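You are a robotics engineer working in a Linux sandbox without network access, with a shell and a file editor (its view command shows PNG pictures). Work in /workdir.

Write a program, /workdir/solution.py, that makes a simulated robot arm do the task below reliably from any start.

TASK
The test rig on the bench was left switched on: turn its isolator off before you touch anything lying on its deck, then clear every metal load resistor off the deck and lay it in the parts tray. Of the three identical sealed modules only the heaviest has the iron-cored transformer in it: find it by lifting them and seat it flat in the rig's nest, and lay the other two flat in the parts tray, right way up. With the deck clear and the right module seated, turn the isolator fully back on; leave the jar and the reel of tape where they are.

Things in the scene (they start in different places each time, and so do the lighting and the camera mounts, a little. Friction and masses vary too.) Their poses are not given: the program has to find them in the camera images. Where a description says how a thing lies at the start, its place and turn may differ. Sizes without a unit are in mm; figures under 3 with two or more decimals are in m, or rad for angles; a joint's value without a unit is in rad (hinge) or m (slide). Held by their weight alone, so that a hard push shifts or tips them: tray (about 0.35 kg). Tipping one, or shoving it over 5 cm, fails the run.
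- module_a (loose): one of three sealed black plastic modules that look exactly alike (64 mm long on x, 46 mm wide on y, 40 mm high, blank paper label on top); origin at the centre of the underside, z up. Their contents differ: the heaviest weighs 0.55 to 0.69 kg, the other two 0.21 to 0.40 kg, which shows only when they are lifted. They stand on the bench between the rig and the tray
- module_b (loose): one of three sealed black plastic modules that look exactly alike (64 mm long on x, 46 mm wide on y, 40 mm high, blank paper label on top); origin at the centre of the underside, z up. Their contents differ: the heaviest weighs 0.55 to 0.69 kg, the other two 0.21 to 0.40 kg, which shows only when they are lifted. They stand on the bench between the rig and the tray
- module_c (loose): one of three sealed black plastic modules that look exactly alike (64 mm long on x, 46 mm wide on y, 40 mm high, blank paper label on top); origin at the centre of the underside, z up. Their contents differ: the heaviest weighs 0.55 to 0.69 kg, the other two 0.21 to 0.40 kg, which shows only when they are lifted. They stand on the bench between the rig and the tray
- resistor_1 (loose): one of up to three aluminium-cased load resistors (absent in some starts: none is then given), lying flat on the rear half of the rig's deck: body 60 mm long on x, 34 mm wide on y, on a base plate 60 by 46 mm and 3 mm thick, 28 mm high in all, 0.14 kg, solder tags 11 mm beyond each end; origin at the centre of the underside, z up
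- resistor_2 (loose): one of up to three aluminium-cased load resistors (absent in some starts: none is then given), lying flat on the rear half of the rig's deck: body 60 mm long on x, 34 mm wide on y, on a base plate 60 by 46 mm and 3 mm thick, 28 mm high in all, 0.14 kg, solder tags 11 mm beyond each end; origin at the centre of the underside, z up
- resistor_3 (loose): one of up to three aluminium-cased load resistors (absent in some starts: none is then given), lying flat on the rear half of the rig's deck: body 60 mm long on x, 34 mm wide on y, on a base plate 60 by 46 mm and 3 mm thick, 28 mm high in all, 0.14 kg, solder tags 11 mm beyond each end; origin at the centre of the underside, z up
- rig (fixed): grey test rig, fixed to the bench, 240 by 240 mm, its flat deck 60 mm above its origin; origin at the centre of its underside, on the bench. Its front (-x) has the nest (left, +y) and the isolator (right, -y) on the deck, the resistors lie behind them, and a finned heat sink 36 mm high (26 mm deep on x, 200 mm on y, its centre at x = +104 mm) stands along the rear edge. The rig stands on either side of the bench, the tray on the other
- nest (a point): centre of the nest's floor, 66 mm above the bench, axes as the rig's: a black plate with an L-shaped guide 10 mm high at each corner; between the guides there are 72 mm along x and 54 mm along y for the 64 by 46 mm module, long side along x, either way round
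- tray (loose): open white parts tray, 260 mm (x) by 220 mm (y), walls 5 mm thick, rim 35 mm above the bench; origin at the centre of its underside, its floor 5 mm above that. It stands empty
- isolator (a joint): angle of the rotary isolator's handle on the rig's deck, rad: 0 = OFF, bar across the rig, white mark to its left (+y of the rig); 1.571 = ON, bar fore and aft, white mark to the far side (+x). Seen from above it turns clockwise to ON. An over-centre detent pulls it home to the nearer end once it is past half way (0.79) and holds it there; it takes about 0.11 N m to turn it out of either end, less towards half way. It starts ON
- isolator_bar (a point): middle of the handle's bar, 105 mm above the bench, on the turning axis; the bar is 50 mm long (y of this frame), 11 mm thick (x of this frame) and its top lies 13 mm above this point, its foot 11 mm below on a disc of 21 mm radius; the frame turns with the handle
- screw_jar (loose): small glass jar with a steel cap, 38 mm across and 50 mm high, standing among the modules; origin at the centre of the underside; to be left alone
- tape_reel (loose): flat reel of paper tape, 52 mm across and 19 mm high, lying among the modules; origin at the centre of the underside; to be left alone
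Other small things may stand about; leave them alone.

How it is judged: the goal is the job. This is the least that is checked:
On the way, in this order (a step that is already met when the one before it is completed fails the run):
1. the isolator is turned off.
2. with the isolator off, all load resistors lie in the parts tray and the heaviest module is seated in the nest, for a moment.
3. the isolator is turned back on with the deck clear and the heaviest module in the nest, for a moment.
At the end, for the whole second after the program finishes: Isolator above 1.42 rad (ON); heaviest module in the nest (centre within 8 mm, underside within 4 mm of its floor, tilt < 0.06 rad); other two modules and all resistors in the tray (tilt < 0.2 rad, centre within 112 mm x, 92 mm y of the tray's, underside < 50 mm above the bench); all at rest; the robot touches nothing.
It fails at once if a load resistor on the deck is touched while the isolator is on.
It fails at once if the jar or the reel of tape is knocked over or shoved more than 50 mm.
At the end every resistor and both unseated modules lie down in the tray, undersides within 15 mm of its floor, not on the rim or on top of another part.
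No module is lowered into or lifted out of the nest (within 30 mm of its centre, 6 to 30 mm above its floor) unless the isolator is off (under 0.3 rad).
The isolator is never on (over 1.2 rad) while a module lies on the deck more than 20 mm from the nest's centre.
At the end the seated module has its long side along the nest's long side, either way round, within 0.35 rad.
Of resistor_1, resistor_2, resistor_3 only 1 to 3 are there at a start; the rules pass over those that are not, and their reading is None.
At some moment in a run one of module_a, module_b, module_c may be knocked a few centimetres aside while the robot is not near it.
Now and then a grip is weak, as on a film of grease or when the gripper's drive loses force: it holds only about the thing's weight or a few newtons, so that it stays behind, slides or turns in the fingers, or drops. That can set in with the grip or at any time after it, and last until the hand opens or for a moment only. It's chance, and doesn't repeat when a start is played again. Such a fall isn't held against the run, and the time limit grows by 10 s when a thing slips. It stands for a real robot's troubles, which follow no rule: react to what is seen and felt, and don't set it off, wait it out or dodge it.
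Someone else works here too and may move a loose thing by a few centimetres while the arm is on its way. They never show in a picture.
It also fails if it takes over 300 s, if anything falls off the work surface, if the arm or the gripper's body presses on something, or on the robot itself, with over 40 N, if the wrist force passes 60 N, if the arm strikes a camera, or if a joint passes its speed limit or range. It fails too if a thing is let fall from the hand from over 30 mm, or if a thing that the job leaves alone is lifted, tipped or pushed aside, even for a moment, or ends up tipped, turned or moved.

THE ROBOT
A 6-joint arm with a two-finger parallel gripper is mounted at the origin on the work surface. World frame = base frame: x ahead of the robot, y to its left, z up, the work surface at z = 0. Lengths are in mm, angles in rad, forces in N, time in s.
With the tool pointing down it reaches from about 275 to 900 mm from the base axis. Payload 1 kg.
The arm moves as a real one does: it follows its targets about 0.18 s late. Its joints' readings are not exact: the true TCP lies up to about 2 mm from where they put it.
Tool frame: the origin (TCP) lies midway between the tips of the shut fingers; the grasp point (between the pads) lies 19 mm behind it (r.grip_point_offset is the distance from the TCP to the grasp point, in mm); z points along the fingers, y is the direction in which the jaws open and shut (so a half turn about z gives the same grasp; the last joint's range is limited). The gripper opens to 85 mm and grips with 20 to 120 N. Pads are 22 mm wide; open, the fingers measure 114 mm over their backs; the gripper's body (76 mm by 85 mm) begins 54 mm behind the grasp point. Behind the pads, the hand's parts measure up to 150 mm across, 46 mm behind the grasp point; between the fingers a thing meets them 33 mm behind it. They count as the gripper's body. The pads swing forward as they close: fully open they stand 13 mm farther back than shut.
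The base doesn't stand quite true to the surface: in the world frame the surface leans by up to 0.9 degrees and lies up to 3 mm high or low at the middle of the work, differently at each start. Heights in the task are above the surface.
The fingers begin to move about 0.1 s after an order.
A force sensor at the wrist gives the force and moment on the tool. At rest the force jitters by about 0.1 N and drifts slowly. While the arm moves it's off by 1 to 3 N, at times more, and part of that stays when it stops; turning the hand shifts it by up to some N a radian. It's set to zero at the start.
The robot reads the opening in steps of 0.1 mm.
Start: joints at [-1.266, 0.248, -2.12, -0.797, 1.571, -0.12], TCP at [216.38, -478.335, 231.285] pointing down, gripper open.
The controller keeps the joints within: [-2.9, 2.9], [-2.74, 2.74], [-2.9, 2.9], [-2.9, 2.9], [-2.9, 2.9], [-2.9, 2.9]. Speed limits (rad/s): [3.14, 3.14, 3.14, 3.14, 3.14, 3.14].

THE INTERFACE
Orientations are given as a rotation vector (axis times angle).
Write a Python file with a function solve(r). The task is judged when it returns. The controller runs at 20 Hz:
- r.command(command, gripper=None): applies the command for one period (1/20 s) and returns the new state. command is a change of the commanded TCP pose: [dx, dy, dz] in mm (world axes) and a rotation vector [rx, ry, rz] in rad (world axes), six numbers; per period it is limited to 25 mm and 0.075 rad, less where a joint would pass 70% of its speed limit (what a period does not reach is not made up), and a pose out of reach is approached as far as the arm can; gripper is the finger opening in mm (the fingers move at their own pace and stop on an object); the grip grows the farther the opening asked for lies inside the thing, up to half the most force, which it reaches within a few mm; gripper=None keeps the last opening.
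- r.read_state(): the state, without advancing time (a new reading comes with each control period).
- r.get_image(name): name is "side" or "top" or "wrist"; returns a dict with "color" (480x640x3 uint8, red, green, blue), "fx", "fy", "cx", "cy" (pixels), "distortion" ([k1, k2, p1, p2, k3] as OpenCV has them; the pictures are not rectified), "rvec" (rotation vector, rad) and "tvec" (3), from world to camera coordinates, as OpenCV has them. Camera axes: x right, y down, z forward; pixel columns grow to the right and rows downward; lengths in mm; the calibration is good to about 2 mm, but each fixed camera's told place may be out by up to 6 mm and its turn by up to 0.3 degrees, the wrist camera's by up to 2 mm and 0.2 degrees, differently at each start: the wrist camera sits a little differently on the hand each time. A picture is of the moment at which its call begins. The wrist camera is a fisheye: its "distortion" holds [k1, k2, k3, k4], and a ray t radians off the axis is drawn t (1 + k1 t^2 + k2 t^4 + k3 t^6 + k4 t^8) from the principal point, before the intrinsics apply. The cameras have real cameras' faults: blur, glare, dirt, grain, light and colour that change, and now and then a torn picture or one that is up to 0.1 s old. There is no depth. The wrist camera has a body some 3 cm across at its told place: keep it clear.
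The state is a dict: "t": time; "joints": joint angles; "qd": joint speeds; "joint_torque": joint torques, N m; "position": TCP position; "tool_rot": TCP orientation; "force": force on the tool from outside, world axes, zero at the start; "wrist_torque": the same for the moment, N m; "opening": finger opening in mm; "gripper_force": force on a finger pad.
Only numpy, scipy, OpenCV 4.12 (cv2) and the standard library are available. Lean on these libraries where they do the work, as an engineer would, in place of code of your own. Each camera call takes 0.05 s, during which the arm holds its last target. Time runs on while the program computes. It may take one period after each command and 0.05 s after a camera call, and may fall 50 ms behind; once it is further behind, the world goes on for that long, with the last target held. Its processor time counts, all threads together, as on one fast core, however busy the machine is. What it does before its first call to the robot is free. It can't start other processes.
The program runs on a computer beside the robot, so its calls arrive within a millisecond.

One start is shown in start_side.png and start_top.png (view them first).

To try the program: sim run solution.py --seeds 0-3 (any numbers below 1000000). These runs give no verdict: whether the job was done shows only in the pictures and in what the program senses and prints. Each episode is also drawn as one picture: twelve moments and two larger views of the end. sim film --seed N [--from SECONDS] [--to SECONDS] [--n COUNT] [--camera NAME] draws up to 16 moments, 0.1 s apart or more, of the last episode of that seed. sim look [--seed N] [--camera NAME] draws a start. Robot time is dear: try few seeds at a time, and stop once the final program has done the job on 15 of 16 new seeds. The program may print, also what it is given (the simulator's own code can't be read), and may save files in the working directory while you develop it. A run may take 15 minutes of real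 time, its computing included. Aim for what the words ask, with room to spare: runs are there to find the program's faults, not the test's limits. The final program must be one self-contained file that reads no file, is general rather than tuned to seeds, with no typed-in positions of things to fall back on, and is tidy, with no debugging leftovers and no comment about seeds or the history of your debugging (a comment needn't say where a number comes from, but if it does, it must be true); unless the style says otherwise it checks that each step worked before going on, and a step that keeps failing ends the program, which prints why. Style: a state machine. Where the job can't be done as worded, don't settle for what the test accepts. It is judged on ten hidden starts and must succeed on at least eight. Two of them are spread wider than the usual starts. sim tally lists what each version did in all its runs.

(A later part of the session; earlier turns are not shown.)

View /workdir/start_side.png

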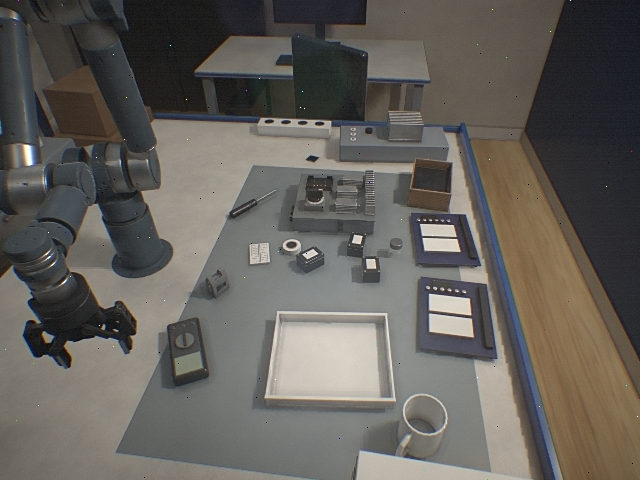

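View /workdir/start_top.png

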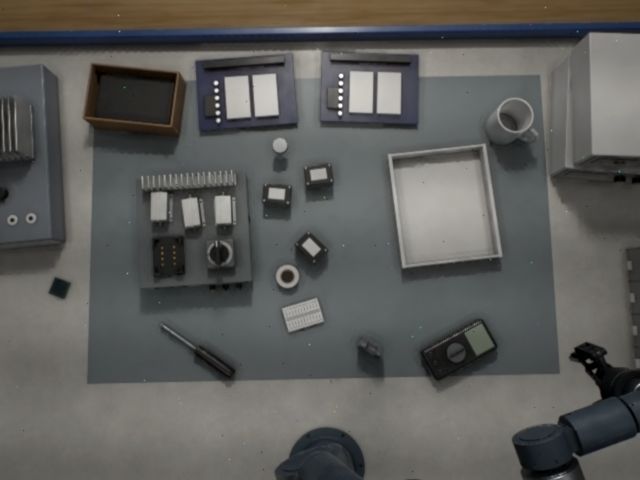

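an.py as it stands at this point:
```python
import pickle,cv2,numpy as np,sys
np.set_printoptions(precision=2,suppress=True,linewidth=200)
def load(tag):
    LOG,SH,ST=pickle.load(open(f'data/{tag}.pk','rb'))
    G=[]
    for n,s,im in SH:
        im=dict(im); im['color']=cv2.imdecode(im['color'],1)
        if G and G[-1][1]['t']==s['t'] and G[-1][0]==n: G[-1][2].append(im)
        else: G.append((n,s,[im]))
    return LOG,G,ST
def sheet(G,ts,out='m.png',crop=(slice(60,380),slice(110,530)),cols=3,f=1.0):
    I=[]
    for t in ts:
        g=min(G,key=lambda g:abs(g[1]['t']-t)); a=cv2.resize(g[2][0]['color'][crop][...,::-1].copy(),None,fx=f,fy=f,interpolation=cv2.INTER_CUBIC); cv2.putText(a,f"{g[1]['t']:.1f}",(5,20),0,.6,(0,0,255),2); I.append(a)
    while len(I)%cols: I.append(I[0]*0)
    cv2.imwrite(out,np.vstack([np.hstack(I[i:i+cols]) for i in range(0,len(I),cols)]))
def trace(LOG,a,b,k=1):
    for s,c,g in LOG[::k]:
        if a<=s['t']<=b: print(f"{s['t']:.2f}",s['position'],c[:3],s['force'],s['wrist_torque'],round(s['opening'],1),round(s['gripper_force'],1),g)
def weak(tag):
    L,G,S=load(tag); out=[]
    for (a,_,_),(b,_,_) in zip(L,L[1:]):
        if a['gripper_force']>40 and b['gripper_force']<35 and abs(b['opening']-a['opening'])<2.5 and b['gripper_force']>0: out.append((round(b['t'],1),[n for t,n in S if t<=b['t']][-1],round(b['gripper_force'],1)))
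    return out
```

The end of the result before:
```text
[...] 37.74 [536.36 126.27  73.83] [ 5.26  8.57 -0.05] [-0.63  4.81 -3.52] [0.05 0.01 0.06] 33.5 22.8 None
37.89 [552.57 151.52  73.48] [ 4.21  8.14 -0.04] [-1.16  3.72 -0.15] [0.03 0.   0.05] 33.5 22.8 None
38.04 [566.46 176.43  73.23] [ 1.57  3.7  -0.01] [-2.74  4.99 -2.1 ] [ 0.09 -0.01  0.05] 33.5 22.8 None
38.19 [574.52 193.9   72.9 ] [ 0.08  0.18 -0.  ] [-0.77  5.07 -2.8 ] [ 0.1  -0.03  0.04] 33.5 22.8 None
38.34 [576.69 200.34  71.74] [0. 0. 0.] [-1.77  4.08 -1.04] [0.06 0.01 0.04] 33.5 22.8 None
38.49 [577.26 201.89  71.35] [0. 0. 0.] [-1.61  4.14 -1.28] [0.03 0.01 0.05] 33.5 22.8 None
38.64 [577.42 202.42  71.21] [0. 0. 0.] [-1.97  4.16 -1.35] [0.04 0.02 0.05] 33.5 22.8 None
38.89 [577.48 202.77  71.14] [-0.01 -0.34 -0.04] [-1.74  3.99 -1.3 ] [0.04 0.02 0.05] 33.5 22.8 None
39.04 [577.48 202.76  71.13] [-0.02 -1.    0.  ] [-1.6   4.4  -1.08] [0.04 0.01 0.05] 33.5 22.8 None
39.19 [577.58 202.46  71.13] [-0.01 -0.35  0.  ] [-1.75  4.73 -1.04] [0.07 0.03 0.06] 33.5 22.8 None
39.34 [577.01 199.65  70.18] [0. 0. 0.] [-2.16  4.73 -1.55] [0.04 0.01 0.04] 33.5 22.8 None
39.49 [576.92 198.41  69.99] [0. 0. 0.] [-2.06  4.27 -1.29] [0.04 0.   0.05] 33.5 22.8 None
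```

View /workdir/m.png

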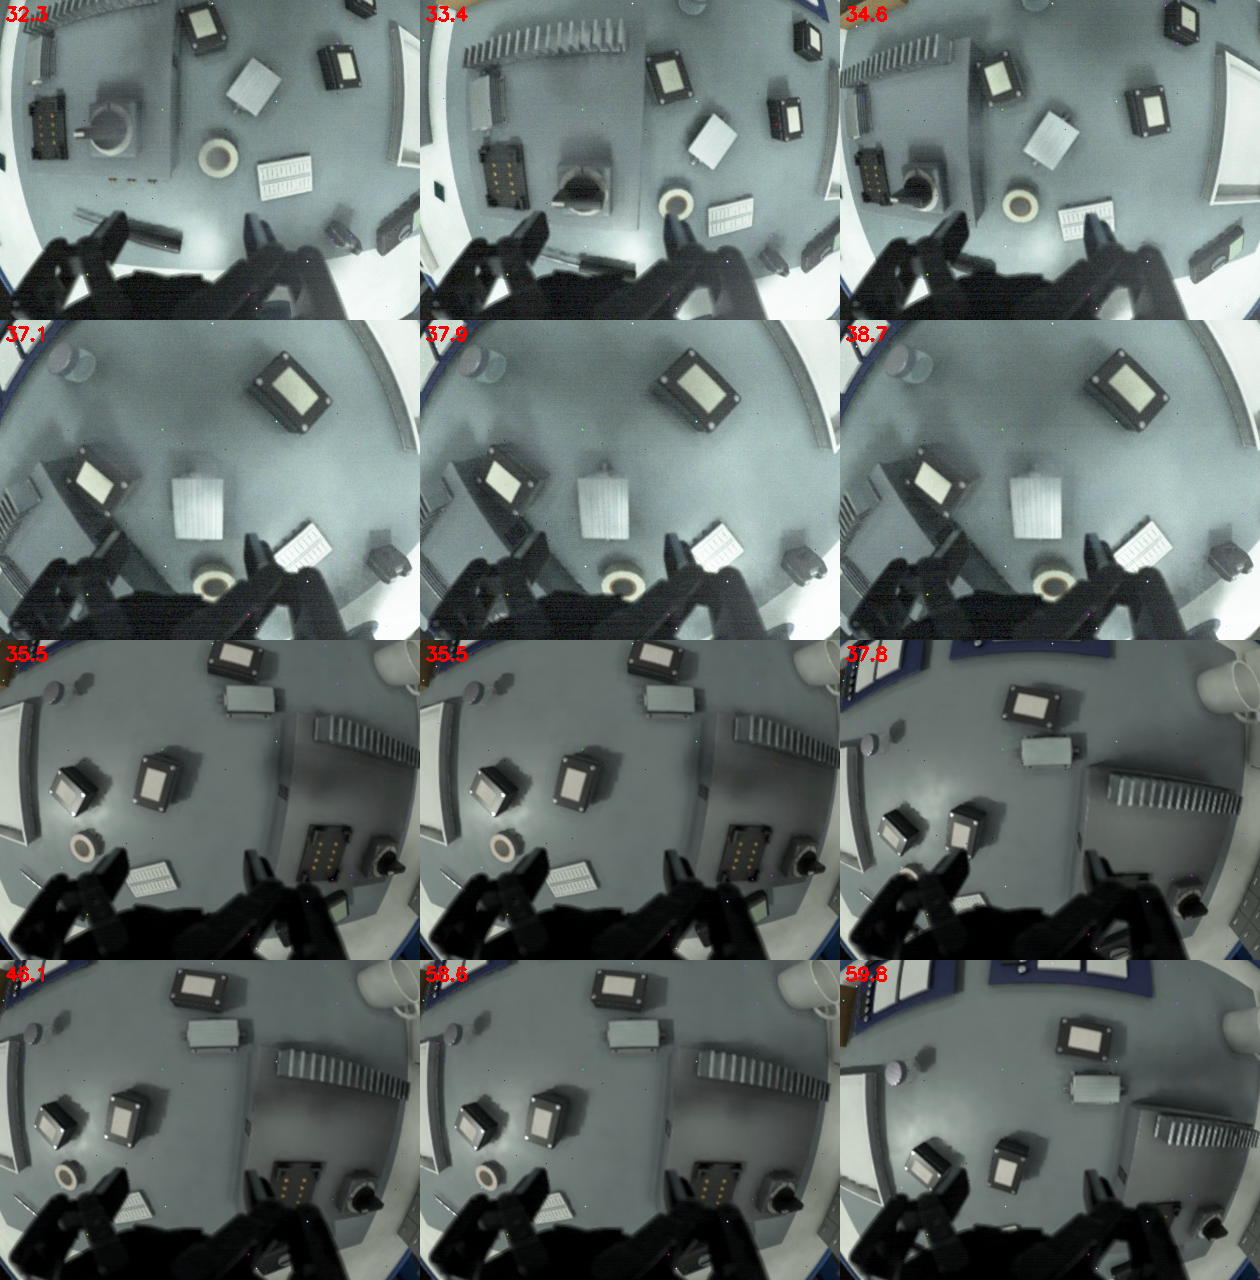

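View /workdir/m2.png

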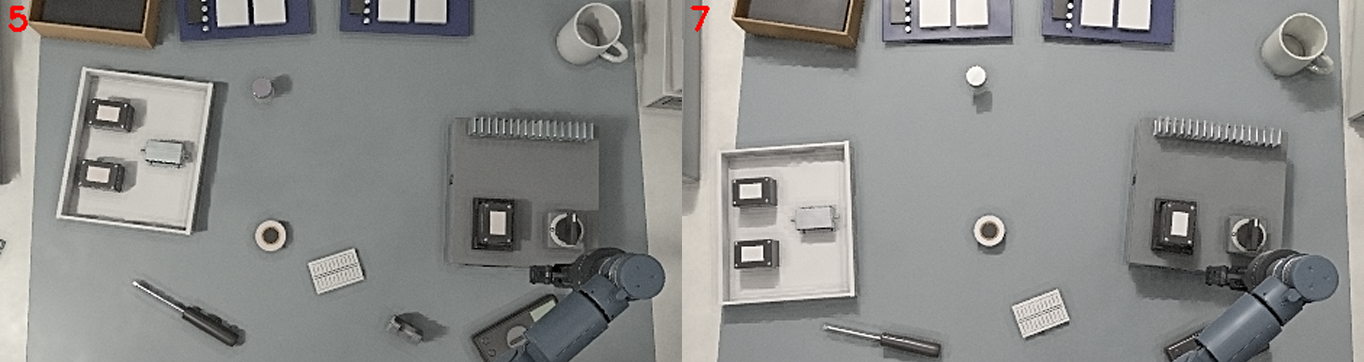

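```bash
cd /workdir; for t in 2527 956 3233 2913 2157 213 2082; do echo == $t; sed -n '1,/offset/p' data/$t.txt | grep -E 'search (RIG_COARSE|LABEL|RESISTOR|JAR|REEL)|refine (RIG|TRAY )|offset' | sed -E 's/\([^)]*\)//g' | tr -s ' ' | tr '\n' ';'; echo; sed -n '/inspect/,$p' data/$t.txt | grep -E 'search RES|handle' | sed -E 's/\([^)]*\)//g'| tr -s ' ' | tr '\n' ';'; echo; grep -h lower data/$t.txt | tr -s ' ' | tr '\n' ' '; echo; done; python3 -c "
from an import *
L,G,S=load(2157); trace(L,52.9,55,3)"
```

```bash
cd /workdir; sed -n '/^# -* the scene/,$p' part_job.py
```

```text
== 2527
 search RIG_COARSE ['0.87']; refine RIG_FINE 0.92; refine TRAY 0.66; search LABEL ['0.98', '0.97', '0.95', '0.76']; search RESISTOR_TOP ['0.95', '0.94', '0.93']; search REEL ['0.99']; search JAR ['0.62']; offset [0.41 0.93 0. ] plane [ 2.7 -0.52 -0.33];
 search RESISTOR_TOP ['0.66']; search RESISTOR_TOP ['0.74']; search RESISTOR_TOP ['0.85']; search RESISTOR_TOP ['0.34']; handle [0. 2.36]; handle [1.54 2.53];
 lower 0.5  lower 0.5  lower 0.2  lower 0.6  lower 0.4  lower 1.1 
== 956
 search RIG_COARSE ['0.86']; refine RIG_FINE 0.93; refine TRAY 0.67; search LABEL ['0.98', '0.98', '0.98', '0.73']; search RESISTOR_TOP ['0.95', '0.91']; search REEL ['0.99']; search JAR ['0.59']; offset [ 1.11 0.95 -0. ] plane [ 1.67 -0.36 -0.22];
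 search RESISTOR_TOP ['0.84']; search RESISTOR_TOP ['0.88']; search RESISTOR_TOP ['0.38']; handle [-0.02 3. ]; handle [1.54 3.51];
 lower 0.1  lower -0.2  lower 0.8  lower 0.2  lower 0.3 
== 3233
 search RIG_COARSE ['0.78']; refine RIG_FINE 0.86; refine TRAY 0.69; search LABEL ['0.98', '0.98', '0.97', '0.80']; search RESISTOR_TOP ['0.92', '0.91']; search REEL ['0.89']; search JAR ['0.53']; offset [-0.02 -0.34 -0. ] plane [ 1.04 -0.86 -0.35];
 search RESISTOR_TOP ['0.79']; search RESISTOR_TOP ['0.75']; search RESISTOR_TOP ['0.33']; handle [-0.02 2.03]; handle [1.54 2.3 ];
 lower -0.7  lower -0.5  lower 0.0  lower -0.0  lower -0.1 
== 2913
 search RIG_COARSE ['0.80']; refine RIG_FINE 0.90; refine TRAY 0.69; search LABEL ['0.98', '0.97', '0.96', '0.76']; search RESISTOR_TOP ['0.92']; search REEL ['0.98']; search JAR ['0.83']; offset [0.55 2.46 0. ] plane [0.17 0.33 1.18];
 search RESISTOR_TOP ['0.75']; search RESISTOR_TOP ['0.26']; handle [-0.04 2.29]; handle [1.6 3.77];
 lower 1.4  lower 1.4  lower 1.0  lower 1.0 
== 2157
 search RIG_COARSE ['0.85']; refine RIG_FINE 0.88; refine TRAY 0.68; search LABEL ['0.98', '0.97', '0.97', '0.81']; search RESISTOR_TOP ['0.92']; search REEL ['0.94']; search JAR ['0.70']; offset [-1.01 -0.25 0. ] plane [-0.54 -0.15 1.3 ];
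 search RESISTOR_TOP ['0.58']; search RESISTOR_TOP ['0.37']; handle [-0.06 2.65]; handle [1.6 2.86];
 lower 0.1  lower 0.4  lower 0.7 
== 213
 search RIG_COARSE ['0.81']; refine RIG_FINE 0.85; refine TRAY 0.66; search LABEL ['0.98', '0.97', '0.97', '0.65']; search RESISTOR_TOP ['0.94', '0.85']; search REEL ['0.98']; search JAR ['0.60']; offset [ 0.72 0.26 -0. ] plane [ 5.07 -0.9 0.13];


== 2082
 search RIG_COARSE ['0.82']; refine RIG_FINE 0.90; refine TRAY 0.64; search LABEL ['0.98', '0.96', '0.96', '0.68']; search RESISTOR_TOP ['0.94']; search REEL ['0.97']; search JAR ['0.88']; offset [0.69 1.33 0. ] plane [4.51 1.23 1.2 ];
 search RESISTOR_TOP ['0.70']; search RESISTOR_TOP ['0.24']; handle [-0.06 2.34]; handle [1.6 2.4];
 lower 10.7  lower 0.8  lower 0.2  lower 1.9 
52.97 [ 629.27 -143.33   33.31] [ 0.   0.  -1.8] [ 0.24 -0.04 -0.48] [-0.   -0.03 -0.01] 41.0 0.0 None
53.12 [ 630.03 -143.58   30.28] [ 0.    0.   -2.33] [ 0.25 -0.61  0.61] [ 0.01 -0.04 -0.01] 41.0 0.0 None
53.27 [ 630.49 -143.87   24.48] [ 0.    0.   -2.33] [-0.88 -0.12  2.5 ] [-0.01  0.08 -0.02] 41.0 0.9 None
53.42 [ 629.4  -143.35   16.11] [ 0.    0.   -2.21] [ 0.03 -0.14 -0.19] [ 0.02 -0.02 -0.02] 41.0 0.0 None
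53.57 [ 629.72 -143.44    9.77] [ 0.    0.   -0.53] [0.14 0.11 0.34] [ 0.   -0.04 -0.01] 41.0 0.0 None
53.72 [ 629.66 -143.4     5.95] [0. 0. 0.] [ 0.53 -0.16 -0.17] [ 0.   -0.02 -0.02] 41.0 0.0 None
53.87 [ 630.   -143.52    5.57] [0. 0. 0.] [0.01 0.12 0.52] [ 0.03  0.03 -0.02] 41.0 0.2 None
54.02 [ 630.11 -143.55    5.48] [0. 0. 0.] [ 0.5  -0.24  0.55] [-0.01 -0.05 -0.01] 35.1 0.0 22
54.17 [ 630.44 -143.66    5.78] [0. 0. 0.] [ 0.22 -0.02  1.75] [ 0.05  0.1  -0.  ] 32.7 66.0 22
54.32 [ 630.19 -143.57    5.46] [0.   0.   2.79] [ 0.57 -0.11 -0.67] [ 0.02 -0.01 -0.01] 33.9 5.2 None
54.47 [ 629.65 -143.43    7.37] [0.   0.   7.17] [ 0.88 -0.39 -1.89] [ 0.01 -0.04 -0.02] 33.9 3.6 None
54.62 [ 630.72 -143.79   24.96] [0.   0.   7.44] [ 0.59 -0.19 -1.69] [ 0.    0.02 -0.03] 33.8 1.6 None
54.77 [ 631.67 -144.07   47.43] [0. 0. 0.] [-0.64 -0.85  0.56] [ 0.01  0.01 -0.01] 22.0 0.0 None
54.92 [ 631.04 -143.88   56.44] [0. 0. 0.] [ 0.91  0.1  -0.04] [-0.01 -0.02  0.  ] 22.0 0.0 None
```

```text
# ---------------------------------------------------------------- the scene

@dataclass(eq=False)
class Kind:
    name: str
    model: np.ndarray
    length: float       # over all, solder tags included
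    width: float        # over all, base plate included
    height: float
    grips: tuple        # (turn of the tool from the part's x axis, width between the pads)
    min_score: float    # of the search, over all views
    min_support: float  # of the fit, in the best view


MODULE = Kind("module", LABEL, 64, 46, 40, ((0.0, 46), (np.pi / 2, 64)), 0.5, 0.75)
RESISTOR = Kind("resistor", RESISTOR_TOP, 82, 46, 28, ((0.0, 34),), 0.55, 0.55)


@dataclass(eq=False)
class Part:
    kind: Kind
    pose: Pose
    weights: list = field(default_factory=list)

    @property
    def weight(self):
        return np.median(self.weights)

    def solids(self):
        if self.kind is MODULE:
            return [Solid(self.pose, 64, 46, 40)]
        return [Solid(self.pose, 60, 34, 28), Solid(self.pose, 60, 46, 3), Solid(self.pose, 82, 8, 18)]


@dataclass
class Solid:
    """An upright box, with its sides pushed out by radius (so that a cylinder is one too)."""
    pose: Pose
    length: float
    width: float
    height: float
    radius: float = 0.0
    avoid: float = 0.0      # how much it matters not to carry a part over it

    @property
    def top(self):
        return self.pose.p[2] + self.height

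    def gap(self, points):
        """Horizontal distance of points from the outline, negative inside."""
        local = (np.asarray(points)[..., :2] - self.pose.p[:2]) @ turn([0, 0, self.pose.yaw])[:2, :2]
        over = np.abs(local) - [self.length / 2, self.width / 2]
        return np.linalg.norm(np.maximum(over, 0), axis=-1) + np.minimum(over.max(axis=-1), 0) - self.radius


def label_shift(first, second):
    """How far apart the labels of two module poses are."""
    label = [0, 0, MODULE.height]
    return np.linalg.norm(first.apply(label) - second.apply(label))


def clearance(points, solids):
    """The least room between points (last two axes) and solids, sideways or above."""
    room = [np.maximum(solid.gap(points), 2 * (points[..., 2] - solid.top)).min(axis=-1) for solid in solids]
    return np.min(room, axis=0)


def finger_points(opening):
    """Points on the outline of both fingers, in the tool frame."""
    outline = ((0, 0, 11), (0, 7, 11), (0, 14.5, 11), (22, 14.5, 13), (33, 23, 14), (45, 32, 14))
    set_back = 57.2 - np.sqrt(57.5 ** 2 - (opening / 2 - 5.7) ** 2)
    return np.array([[across * half, side * (opening / 2 + out), -up - set_back]
                     for up, out, half in outline for side in (-1, 1) for across in (-1, -0.5, 0, 0.5, 1)])


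@dataclass
class Grasp:
    tool: Pose
    width: float
    opening: float
    room: float


class Scene:
    """What is known of the bench and the things on it, and the planning that follows from it."""

    def __init__(self, rig, tray):
        self.rig, self.tray = rig, tray
        self.parts, self.bystanders = [], []
        self.plane = np.zeros(3)

    # ---- surfaces

    def fit_bench(self, points):
        points = np.array(points)
        terms = np.column_stack([np.ones(len(points)), points[:, 0] - 550, points[:, 1]])
        self.plane = np.linalg.solve(terms.T @ terms + np.diag([0, 5000, 5000]), terms.T @ points[:, 2])

    def bench(self, p):
        return self.plane @ [1, p[0] - 550, p[1]]

    @property
    def nest(self):
        return self.rig @ Pose.flat(*NEST_AT, NEST_FLOOR)

    @property
    def rig_body(self):
        return Solid(self.rig, 240, 240, DECK)

    @property
    def tray_body(self):
        return Solid(self.tray, 260, 220, TRAY_RIM)

    def surface(self, p):
        """The height of what a part with its centre at p would stand on."""
        if np.linalg.norm(p[:2] - self.nest.p[:2]) < 25:
            return self.nest.p[2]
        if self.rig_body.gap(p) < 0:
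            return self.bench(p) + DECK
        return self.bench(p) + (TRAY_FLOOR if self.tray_body.gap(p) < 0 else 0)

    def rig_fittings(self):
        """The heat sink, and the isolator's housing and handle."""
        isolator = self.rig @ Pose.flat(*ISOLATOR_AT, 0)
        return [Solid(self.rig @ Pose.flat(104, 0, 0), 26, 200, DECK + 36),
                Solid(isolator, 56, 56, RING_Z), Solid(isolator, 0, 0, BAR_TOP, 26, avoid=1)]

    def solids(self, without=None):
        walls = [Solid(self.tray @ Pose.flat(x, y, 0), length, width, TRAY_RIM) for x, y, length, width in
                 ((127.5, 0, 5, 220), (-127.5, 0, 5, 220), (0, 107.5, 260, 5), (0, -107.5, 260, 5))]
        nest = [Solid(self.nest @ Pose.flat(x, y, 0), 19, 19, 10) for x in (-32, 32) for y in (-23, 23)]
        nest.append(Solid(self.nest, *NEST_PLATE, 0))
        parts = [solid for part in self.parts if part is not without for solid in part.solids()]
        return [self.rig_body] + self.rig_fittings() + nest + walls + self.bystanders + parts

    # ---- where the parts are

    def of_kind(self, kind):
        return [part for part in self.parts if part.kind is kind]

    def in_tray(self, part):
        x, y, z = self.tray.inverse().apply(part.pose.p)
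        return abs(x) < 106 and abs(y) < 86 and z < TRAY_FLOOR + 9 and part.pose.tilt < 0.13

    def in_nest(self, part):
        offset = np.abs(self.nest.inverse().apply(part.pose.p))
        return (np.all(offset < [6, 6, 3]) and part.pose.tilt < 0.13
                and abs(wrap(part.pose.yaw - self.rig.yaw, np.pi)) < 0.2)

    def lies_flat(self, pose):
        return pose.tilt < 0.13 and abs(pose.p[2] - self.surface(pose.p)) < 6

    def detect(self, kind, views, centre, reach, free=SLIDE):
        """Parts of one kind within reach of centre, as (score, pose), best first.

        They are looked for lying flat at the level of centre, unless they are free to lie any way.
        """
        taken = self.rig_fittings() + self.bystanders
        if free is ANY_WAY:
            highest = DECK + 21 if self.rig_body.gap(centre) < np.max(reach) else 42
            heights = self.bench(centre) + np.arange(0, highest + 1, 7)
        else:
            heights = [self.surface(centre)]
            taken += [solid for part in self.parts if part.kind is not kind for solid in part.solids()]
            if kind is RESISTOR:
                taken.append(Solid(self.nest, *NEST_PLATE, 0))

        def allowed(points):
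            return np.all([solid.gap(points) > 12 for solid in taken], axis=0)

        peaks = [peak for z in heights for peak in
                 search(kind.model, views, [centre[0], centre[1], z], reach, HALF_TURN, 2.0, 4, allowed)]
        found = []
        for score, pose in sorted(peaks, key=lambda peak: -peak[0]):
            if score < kind.min_score or any(pose.distance(other) < 35 for _, other in found):
                continue
            if free is not ANY_WAY and abs(pose.p[2] - self.surface(pose.p)) > 12:
                continue
            pose, support = refine(kind.model, views, pose, free)
            if support > kind.min_support and pose.p[2] > self.surface(pose.p) - 12:
                found.append((score, pose))
        return found

    def find(self, part, views, reach, free=SLIDE):
        """Finds a part again near where it was last seen, without taking one of its kind for it."""
        found = self.detect(part.kind, views, part.pose.p, reach, free)
        for other in self.of_kind(part.kind):
            if other is not part:
                found = [(score, pose) for score, pose in found if pose.distance(other.pose) > 25]
        if not found:
            return False
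        _, part.pose = max(found, key=lambda item: item[0] - 0.002 * item[1].distance(part.pose))
        if free is ANY_WAY and self.lies_flat(part.pose):
            part.pose, _ = refine(part.kind.model, views, Pose.flat(*part.pose.p, part.pose.yaw), SLIDE_AND_RISE, 6)
        return True

    # ---- planning

    def plan_grasp(self, part):
        """The grasp with most room round the fingers; near the middle and across the width if that is free."""
        solids = [solid for solid in self.solids(without=part) if solid.top > part.pose.p[2] + 4]
        options = []
        for (angle, width), shift, play in product(part.kind.grips, (0, -5, 5, -10, 10, -15, 15), (9, 7, 5, 3.5)):
            tool = part.pose @ Pose.flat(0, 0, 0, angle) @ Pose.down(shift, 0, GRIP_HEIGHT)
            opening = width + 2 * play
            room = min(play, clearance(tool.apply(finger_points(opening)), solids))
            merit = min(room, 7) + 0.05 * room - 0.12 * abs(shift) - (2 if angle else 0)
            options.append((merit, Grasp(tool, width, opening, room)))
        return max(options, key=lambda option: option[0])[1]

    def plan_tray_spot(self, part, tool_in_part, opening, refused):
        """A place in the tray, in its frame, with room for the part and for the opening fingers."""
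        row = -50 if part.kind is RESISTOR else 50
        spots = [Pose.flat(x, y, TRAY_FLOOR, np.pi / 2) for y in (row, -row)
                 for x in ((0, -72, 72) if part.kind is RESISTOR else (-52, 52))]
        spots += [Pose.flat(x, y, TRAY_FLOOR, yaw) for x, y, yaw in
                  product(range(-90, 91, 10), range(-70, 71, 10), (0, np.pi / 2))]
        spots = [spot for spot in spots if all(spot.distance(other) > 30 for other in refused)]
        body = rectangle(part.kind.length + 2, part.kind.width + 2, 0, EITHER, 8)[:, :3]
        points = np.vstack([body, [0, 0, 0], tool_in_part.apply(finger_points(opening))])
        room = clearance(np.array([(self.tray @ spot).apply(points) for spot in spots]), self.solids(without=part))
        return spots[np.minimum(room, 8).argmax()]

    def plan_route(self, start, end, carried=None, hang=0.0):
        """A curve of TCP positions that clears everything; a carried part stays low and off the loose things."""
        s = np.linspace(0, 1, 41)[:, None]
        line = start[:2] + s * (end[:2] - start[:2])
        solids = self.solids(without=carried)
        if carried is not None and np.linalg.norm(end[:2] - start[:2]) > 100:
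            side = (end - start)[[1, 0]] * [-1, 1] / np.linalg.norm(end[:2] - start[:2])
            curves = np.array([line + 3 * s * (1 - s) * ((1 - s) * a + s * b) * side
                               for a, b in product(range(-240, 241, 40), repeat=2)])
            radius = np.linalg.norm(curves, axis=-1)
            cost = (np.linalg.norm(np.diff(curves, axis=1), axis=-1).sum(axis=1)
                    + 2 * np.maximum(np.abs(radius - 570) - 170, 0).sum(axis=1))
            for solid in solids:
                weight = solid.avoid or 0.4 * (solid.height == MODULE.height)
                cost += 2 * weight * np.maximum(60 - solid.gap(curves), 0).sum(axis=1)
            line = curves[cost.argmin()]
        floor = np.array([self.bench(p) + 62 for p in line])
        for solid in solids:
            floor = np.where(solid.gap(line) < 65, np.maximum(floor, solid.top + 20), floor)
        apart = np.linalg.norm(line[:, None] - line, axis=-1)
        heights = (floor + hang - 0.6 * np.maximum(apart - 15, 0)).max(axis=1)
        if carried is None:
            heights = np.maximum(heights, start[2] + s[:, 0] * (end[2] - start[2]))
        return np.column_stack([line, gaussian_filter1d(heights, 1.0, mode="nearest")])


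# ---------------------------------------------------------------- the job

class State(Enum):
    FIND_FIXTURES = auto()
    SURVEY = auto()
    SWITCH_OFF = auto()
    CHOOSE = auto()
    APPROACH = auto()
    GRIP = auto()
    WEIGH = auto()
    PUT_BACK = auto()
    LAY_IN_TRAY = auto()
    SEAT = auto()
    CHECK_PLACED = auto()
    SEARCH = auto()
    INSPECT = auto()
    SWITCH_ON = auto()
    DONE = auto()


class Job:
    """The state machine. Each State has a method of the same name, which returns the next State."""

    def __init__(self, robot):
        self.arm = Arm(robot)
        self.scene = None
        self.tries = Counter()
        self.part = None                # the part in work
        self.grasp = None
        self.in_hand = None             # its pose in the tool frame
        self.empty_force = 0.0

    def run(self):
        state = State.FIND_FIXTURES
        while state is not State.DONE:
            if self.arm.state["t"] > TIME_LIMIT:
                raise GiveUp(f"out of time in {state.name}")
            try:
                state = getattr(self, state.name.lower())()
            except Dropped:
                self.setback(f"the {self.part.kind.name} left the fingers", self.part)
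                self.part.pose = self.level(self.arm.pose @ self.in_hand)
                self.arm.settle()
                self.let_go(self.grasp.opening)
                state = State.SEARCH
            except Blocked:
                self.setback(f"the hand met something in {state.name}")
                self.rise(self.arm.target.p[2] + 30)
                if self.arm.held_width is None:
                    self.arm.fingers(OPEN)
                    state = state if self.part is None else State.SEARCH

    def setback(self, why, subject=None):
        """Notes a step that did not work, and ends the job if it keeps happening."""
        print(f"{self.arm.state['t']:.1f} s: {why}")
        self.tries[why, subject] += 1
        if self.tries[why, subject] >= MAX_TRIES:
            raise GiveUp(f"{why}, {MAX_TRIES} times")

    # ---- motions

    def level(self, pose):
        """The pose set down flat on whatever is under it."""
        return Pose.flat(*pose.p[:2], self.scene.surface(pose.p), pose.yaw)

    def rise(self, z, **options):
        if z > self.arm.target.p[2] + 1:
            self.arm.move(self.arm.target.at_height(z), **options)

    def easiest(self, tools, swing=0.0):
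        """Of equivalent tool poses, the one with least wrist travel that leaves room for a further swing."""
        def effort(tool):
            angle = wrist_angle(tool)[0]
            strain = max(abs(angle), abs(angle + swing)) > WRIST_RANGE
            return strain, abs(angle - wrist_angle(self.arm.target)[0]) + 0.5 * abs(angle)
        return min(tools, key=effort)

    def either_way(self, tool, swing=0.0):
        return self.easiest([tool, tool @ Pose.flat(0, 0, 0, np.pi)], swing)

    def travel(self, goal):
        """Takes the hand, and what it holds, over everything to the goal, or to a safe height above it."""
        if np.allclose(self.arm.target.p, goal.p, atol=0.5) and np.allclose(self.arm.target.R, goal.R, atol=0.01):
            return
        holding = self.arm.held_width is not None
        route = self.scene.plan_route(self.arm.target.p, goal.p, self.part if holding else None,
                                      self.in_hand.p[2] if holding else 0.0)
        self.rise(route[0, 2] - 4, speed=150, settle=False)
        self.arm.follow(np.vstack([self.arm.target.p, route[2:]]), goal, 280 if holding else 440)
        self.arm.trim()

    def view_from(self, frame, x, y, height, yaw=0.0):
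< truncated lines 342-351 >
... fully."""
        self.arm.fingers(opening)
        above = self.scene.plan_route(self.arm.target.p, self.arm.target.p)[0, 2]
        self.rise(max(above, self.part.pose.p[2] + self.part.kind.height + 40), limit=25, settle=False)
        self.arm.fingers(OPEN)
        self.arm.settle()

    # ---- looking

    def tray_views(self):
        tray = self.scene.tray
        return [self.view_from(Pose.flat(*tray.p), 20, y, 150) for y in self.nearer_first(tray, 55)]

    def deck_views(self):
        return [self.view_from(self.scene.rig, x, y, 150) for x, y in ((65, 0), (-25, 55), ISOLATOR_AT)]

    def nearer_first(self, frame, y):
        return (y, -y) if self.arm.target.p[1] > frame.p[1] else (-y, y)

    def resistors_on_deck(self, views):
        found = self.scene.detect(RESISTOR, views, self.scene.rig.apply([30, 0, 0]), (85, 125), SLIDE_AND_RISE)
        return [Part(RESISTOR, pose) for _, pose in found[:3]]

    def follow_tray(self, view):
        """Finds the tray again; if it was moved, its contents go with it."""
        scene, views = self.scene, [view]
        _, as_before = refine(TRAY, views, scene.tray)
        _, guess = search(TRAY_COARSE, views, scene.tray.p, 70, scene.tray.yaw + np.arange(-0.3, 0.31, 0.03), 3.0)[0]
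        pose, support = refine(TRAY, views, guess, reach=5)
        if pose.distance(scene.tray) + 100 * abs(pose.yaw - scene.tray.yaw) < 5 or support < as_before + 0.1:
            return
        for part in scene.parts:
            if part is not self.part and scene.in_tray(part):
                part.pose = pose @ scene.tray.inverse() @ part.pose
        scene.tray = pose

    def measure_in_hand(self, view):
        """The held module's pose in the tool frame, or None if it cannot be made out."""
        views = [view.within(ONTO_HELD_PART)]
        pitch = 4 if self.grasp.width == MODULE.width else 3    # the pads let it turn about this axis only
        fits = [refine(LABEL, views, view.tool @ Pose([0, 0, slid], np.eye(3)) @ self.in_hand, (0, 1, 2, pitch), 5)
                for slid in (0, 8, 16, 24)]
        pose, support = max(fits, key=lambda fit: fit[1])
        return view.tool.inverse() @ pose if support > 0.6 else None

    # ---- which module goes where

    def in_doubt(self):
        """The modules that are too close in weight to name the heaviest, and may be weighed once more."""
        modules = self.scene.of_kind(MODULE)
        if not all(module.weights for module in modules):
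            return []
        close = [module for module in modules if module.weight > max(other.weight for other in modules) - 0.9]
        return [module for module in close if len(module.weights) < 3] if len(close) > 1 else []

    def belongs_in_nest(self, module):
        """By its own weight while some are unweighed; in the end by comparing all three."""
        modules = self.scene.of_kind(MODULE)
        if all(other.weights for other in modules):
            return module is max(modules, key=lambda other: other.weight)
        return bool(module.weights) and module.weight > HEAVY_FROM

    def is_home(self, part):
        if part.kind is RESISTOR:
            return self.scene.in_tray(part)
        if not part.weights:
            return False
        return self.scene.in_nest(part) if self.belongs_in_nest(part) else self.scene.in_tray(part)

    # ---- states

    def find_fixtures(self):
        top = [self.arm.look_from_top()]
        rig_score, rig = search(RIG_COARSE, top, (550, 0, 0), (200, 480), np.arange(-0.9, 0.91, 0.06), 3.0)[0]
        tray_score, tray = search(TRAY_COARSE, top, (550, -300 * np.sign(rig.p[1]), 0), (200, 220),
                                  np.arange(-0.7, 0.71, 0.035), 4.0)[0]
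        if rig_score < 0.55 or tray_score < 0.45:
            self.setback("the top camera does not show the rig and the tray")
            return State.FIND_FIXTURES
        self.scene = Scene(rig, tray)
        return State.SURVEY

    def survey(self):
        scene = self.scene
        middle = Pose.flat(570, (scene.rig.p[1] + scene.tray.p[1]) / 2, 0)

        def middle_views():
            return [self.view_from(middle, x, y, 140) for x, y in zip((-70, 100), self.nearer_first(middle, 40))]

        def rig_views():
            """One of them is a quarter turn from the others, which shows where the camera sits on the hand."""
            return [self.view_from(scene.rig, 35, -20 * order, 150, order * np.pi / 2)] + self.deck_views()

        order = 1 if scene.rig.p[1] > 0 else -1     # the arm starts on the right and works its way left
        rounds = [self.tray_views, middle_views, rig_views]
        of_tray, of_middle, of_deck = [take() for take in rounds[::order]][::order]

        rig, rig_support = locate(RIG_FINE, of_deck, scene.rig, 24, 0.12, calibrate=True)
        offset = of_deck[0].tool.R.T @ (of_deck[0].centre - of_deck[0].told)
        views = [view.correct(offset) for view in of_tray + of_middle + of_deck]
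        tray, _ = locate(TRAY_COARSE, of_tray, scene.tray, 70, 0.18)
        tray, tray_support = refine(TRAY, of_tray, tray, SLIDE_AND_RISE, 5)
        if rig_support < 0.4 or tray_support < 0.3 or np.linalg.norm(offset) > 6:
            self.setback("the wrist camera does not confirm the rig and the tray")
            return State.FIND_FIXTURES
        self.arm.camera_offset, scene.rig, scene.tray = offset, rig, tray
        footings = [rig.apply([*NEST_AT, 0]), rig.apply([*ISOLATOR_AT, 0]), tray.p]
        scene.fit_bench(footings)

        centre = np.array([*middle.p[:2], scene.bench(middle.p)])
        reach = 230, abs(rig.p[1] - tray.p[1]) / 2 - 70
        modules = [Part(MODULE, pose) for _, pose in scene.detect(MODULE, views, centre, reach, SLIDE_AND_RISE)[:3]]
        resistors = self.resistors_on_deck(of_deck)
        if len(modules) < 3 or not resistors:
            self.setback(f"only {len(modules)} modules and {len(resistors)} resistors were found")
            return State.FIND_FIXTURES
        scene.parts = modules + resistors
        scene.fit_bench(footings + [part.pose.p for part in modules]
                        + [part.pose.p - [0, 0, DECK] for part in resistors])

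        for model, radius, height in ((REEL, 26, 19), (JAR, 19, 50)):
            taken = scene.solids() + [scene.tray_body]
            _, pose = search(model, views, centre, np.add(reach, 60), [0], 2.0, allowed=lambda points: np.all(
                [solid.gap(points) > 12 for solid in taken], axis=0))[0]
            scene.bystanders.append(Solid(pose, 0, 0, height, radius + 2, avoid=2))
        return State.SWITCH_OFF

    def turn_isolator(self, wanted):
        """Looks at the handle and turns it until it is seen at the wanted angle."""
        arm, rig = self.arm, self.scene.rig
        turned = False
        while True:
            angle, contrast = handle_angle(self.view_from(rig, *ISOLATOR_AT, 150), rig)
            if contrast < 1.2:
                self.setback("the isolator's mark cannot be seen")
                continue
            if abs(angle - wanted) < 0.2:
                return
            if turned:
                self.setback("the isolator did not turn")
            for end in (OFF, ON):
                angle = end if abs(angle - end) < 0.2 else angle
            swing = angle - wanted
            grip = self.either_way(rig @ Pose.down(*ISOLATOR_AT, BAR_TOP - 16, ON - angle), swing)
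            arm.step(opening=36)
            self.travel(grip.at_height(grip.p[2] + 36))
            arm.move(grip, 50, limit=10)
            arm.fingers(13)     # a loose fork: it turns the bar without straining against its axis
            try:
                arm.move(grip @ Pose.flat(0, 0, 0, -swing), limit=30, spin=1.1)
            finally:
                arm.fingers(36)
            self.rise(grip.p[2] + 40, settle=False)
            arm.fingers(OPEN)
            turned = True

    def switch_off(self):
        self.turn_isolator(OFF)
        return State.CHOOSE

    def choose(self):
        scene = self.scene
        astray = [part for part in scene.parts if not self.is_home(part)]
        waiting = ([part for part in astray if part.kind is RESISTOR]
                   or [part for part in astray if not self.belongs_in_nest(part)] or self.in_doubt() or astray)
        if not waiting:
            self.part = None
            return State.INSPECT
        self.part = max(waiting, key=lambda part: min(scene.plan_grasp(part).room, 7)
                        - 0.002 * part.pose.distance(self.arm.target))
        return State.APPROACH

    def approach(self):
        """Hovers over the part and looks again, until it is where the hand expects it."""
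        scene, part = self.scene, self.part
        expected = self.either_way(scene.plan_grasp(part).tool)
        self.travel(expected @ Pose.flat(0, 0, GRIP_HEIGHT - part.kind.height - 40))
        if scene.lies_flat(part.pose) and not scene.find(part, [self.arm.look()], 80):
            return State.SEARCH
        self.grasp = scene.plan_grasp(part)
        self.grasp.tool = self.either_way(self.grasp.tool)
        if self.grasp.tool.distance(expected) > 12 or abs(wrap(self.grasp.tool.yaw - expected.yaw)) > 0.3:
            self.setback(f"the {part.kind.name} is not where it was", part)
            return State.APPROACH
        return State.GRIP

    def grip(self):
        arm, part, grasp = self.arm, self.part, self.grasp
        above = grasp.tool @ Pose.flat(0, 0, GRIP_HEIGHT - part.kind.height - 8)
        arm.step(opening=grasp.opening)
        arm.move(above.at_height(arm.target.p[2]), settle=False)
        arm.move(above, 120, limit=10, settle=False)
        arm.move(grasp.tool, 50, limit=7)
        self.empty_force = arm.mean_force(6 if part.kind is MODULE else 1)[2]
        width = arm.fingers(grasp.width - 12)
        if abs(width - grasp.width) > 4:
            self.setback(f"the fingers did not close on the {part.kind.name}", part)
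            self.let_go(grasp.opening)
            return State.SEARCH
        arm.held_width = grasp.width
        self.in_hand = grasp.tool.inverse() @ part.pose
        return State.WEIGH if part.kind is MODULE else State.LAY_IN_TRAY

    def weigh(self):
        """Lifts the module a little, checks that it came along, and reads its weight."""
        arm, part = self.arm, self.part
        before = self.measure_in_hand(arm.look())
        self.rise(arm.target.p[2] + 16, speed=40)
        weight = self.empty_force - arm.mean_force(8)[2]
        after = self.measure_in_hand(arm.look())
        if before is None or after is None or label_shift(before, after) > 4 or weight < 1:
            self.setback("the module did not come up with the fingers", part)
            return State.PUT_BACK
        part.weights.append(weight)
        if part in self.in_doubt():
            return State.PUT_BACK
        if not self.belongs_in_nest(part):
            return State.LAY_IN_TRAY
        occupied = any(other is not part and other.pose.distance(self.scene.nest) < 70 for other in self.scene.parts)
        return State.PUT_BACK if occupied else State.SEAT

    def put_back(self):
        self.arm.lower(self.grasp.tool, 5)
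        self.let_go(self.grasp.opening)
        return State.CHOOSE

    def tool_for(self, place):
        """The tool pose that puts the held part at a place, either way round."""
        return self.easiest([place @ Pose.flat(0, 0, 0, yaw) @ self.in_hand.inverse() for yaw in (0, np.pi)])

    def allow_for_slip(self, view):
        """Takes over the module's measured pose in the hand if it has slid or leans."""
        seen = self.measure_in_hand(view)
        if seen is not None and (seen.tilt > 0.08 or label_shift(seen, self.in_hand) > 4):
            self.in_hand = seen

    def lay_in_tray(self):
        arm, scene, part = self.arm, self.scene, self.part
        opening, refused = self.grasp.width + 10, []
        while True:
            spot = scene.plan_tray_spot(part, self.in_hand.inverse(), opening, refused)
            axes = self.tool_for(scene.tray @ spot).R
            self.travel(Pose(scene.tray.p - 45 * axes[:, 0], axes))     # from here three sides of the tray show
            view = arm.look()
            self.follow_tray(view.within(PAST_HELD_PART))
            if part.kind is MODULE:
                self.allow_for_slip(view)
            place = self.level(scene.tray @ spot)
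            tool = self.tool_for(place)
            self.travel(tool)
            if arm.lower(tool, 7) < 20:
                break
            self.setback("something is in the way in the tray", part)
            refused.append(spot)
        part.pose = place
        self.let_go(opening)
        return State.CHECK_PLACED

    def seat(self):
        arm, nest = self.arm, self.scene.nest
        self.travel(self.tool_for(nest))
        for x, y in ((0, 0), (3, 0), (-3, 0), (0, 3), (0, -3)):
            self.allow_for_slip(arm.look())
            tool = self.tool_for(nest @ Pose.flat(x, y, 0))
            arm.move(tool.at_height(arm.target.p[2]))
            arm.trim()
            if arm.lower(tool, 16) < 5:
                break
            self.setback("the module stops on the nest's guides")
            self.rise(tool.p[2] + 22)
        self.part.pose = nest
        self.let_go(self.grasp.width + 12)
        return State.CHECK_PLACED

    def check_placed(self):
        scene, part = self.scene, self.part
        return State.CHOOSE if scene.find(part, [self.arm.look()], 20) and self.is_home(part) else State.SEARCH

    def search(self):
        """Looks for the part from several sides, on the deck and on the bench."""
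        scene, part = self.scene, self.part
        self.setback(f"looking for the {part.kind.name}", part)
        here = Pose.flat(*part.pose.p)
        height = 150 if scene.rig_body.gap(here.p) < 100 else 110
        views = [self.view_from(here, x, y, height) for x, y in ((-45, 0), (25, 55), (25, -55))]
        return State.CHOOSE if scene.find(part, views, 120, ANY_WAY) else State.SEARCH

    def inspect(self):
        """Checks the tray and the deck afresh before the rig is switched on."""
        scene = self.scene
        of_tray = self.tray_views()
        self.follow_tray(of_tray[-1])
        of_deck = self.deck_views()
        for part in scene.parts:
            if not scene.find(part, of_deck if scene.in_nest(part) else of_tray, 20, SLIDE_AND_RISE):
                self.part = part
                return State.SEARCH
        scene.parts += self.resistors_on_deck(of_deck)
        if all(self.is_home(part) for part in scene.parts):
            return State.SWITCH_ON
        self.setback("the last check found a part out of place")
        return State.CHOOSE

    def switch_on(self):
        self.turn_isolator(ON)
        return State.DONE


def solve(r):
    job = Job(r)
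    try:
        job.run()
        print(f"Done after {job.arm.state['t']:.0f} s.")
    except GiveUp as reason:
        print(f"Stopped: {reason}.")
```

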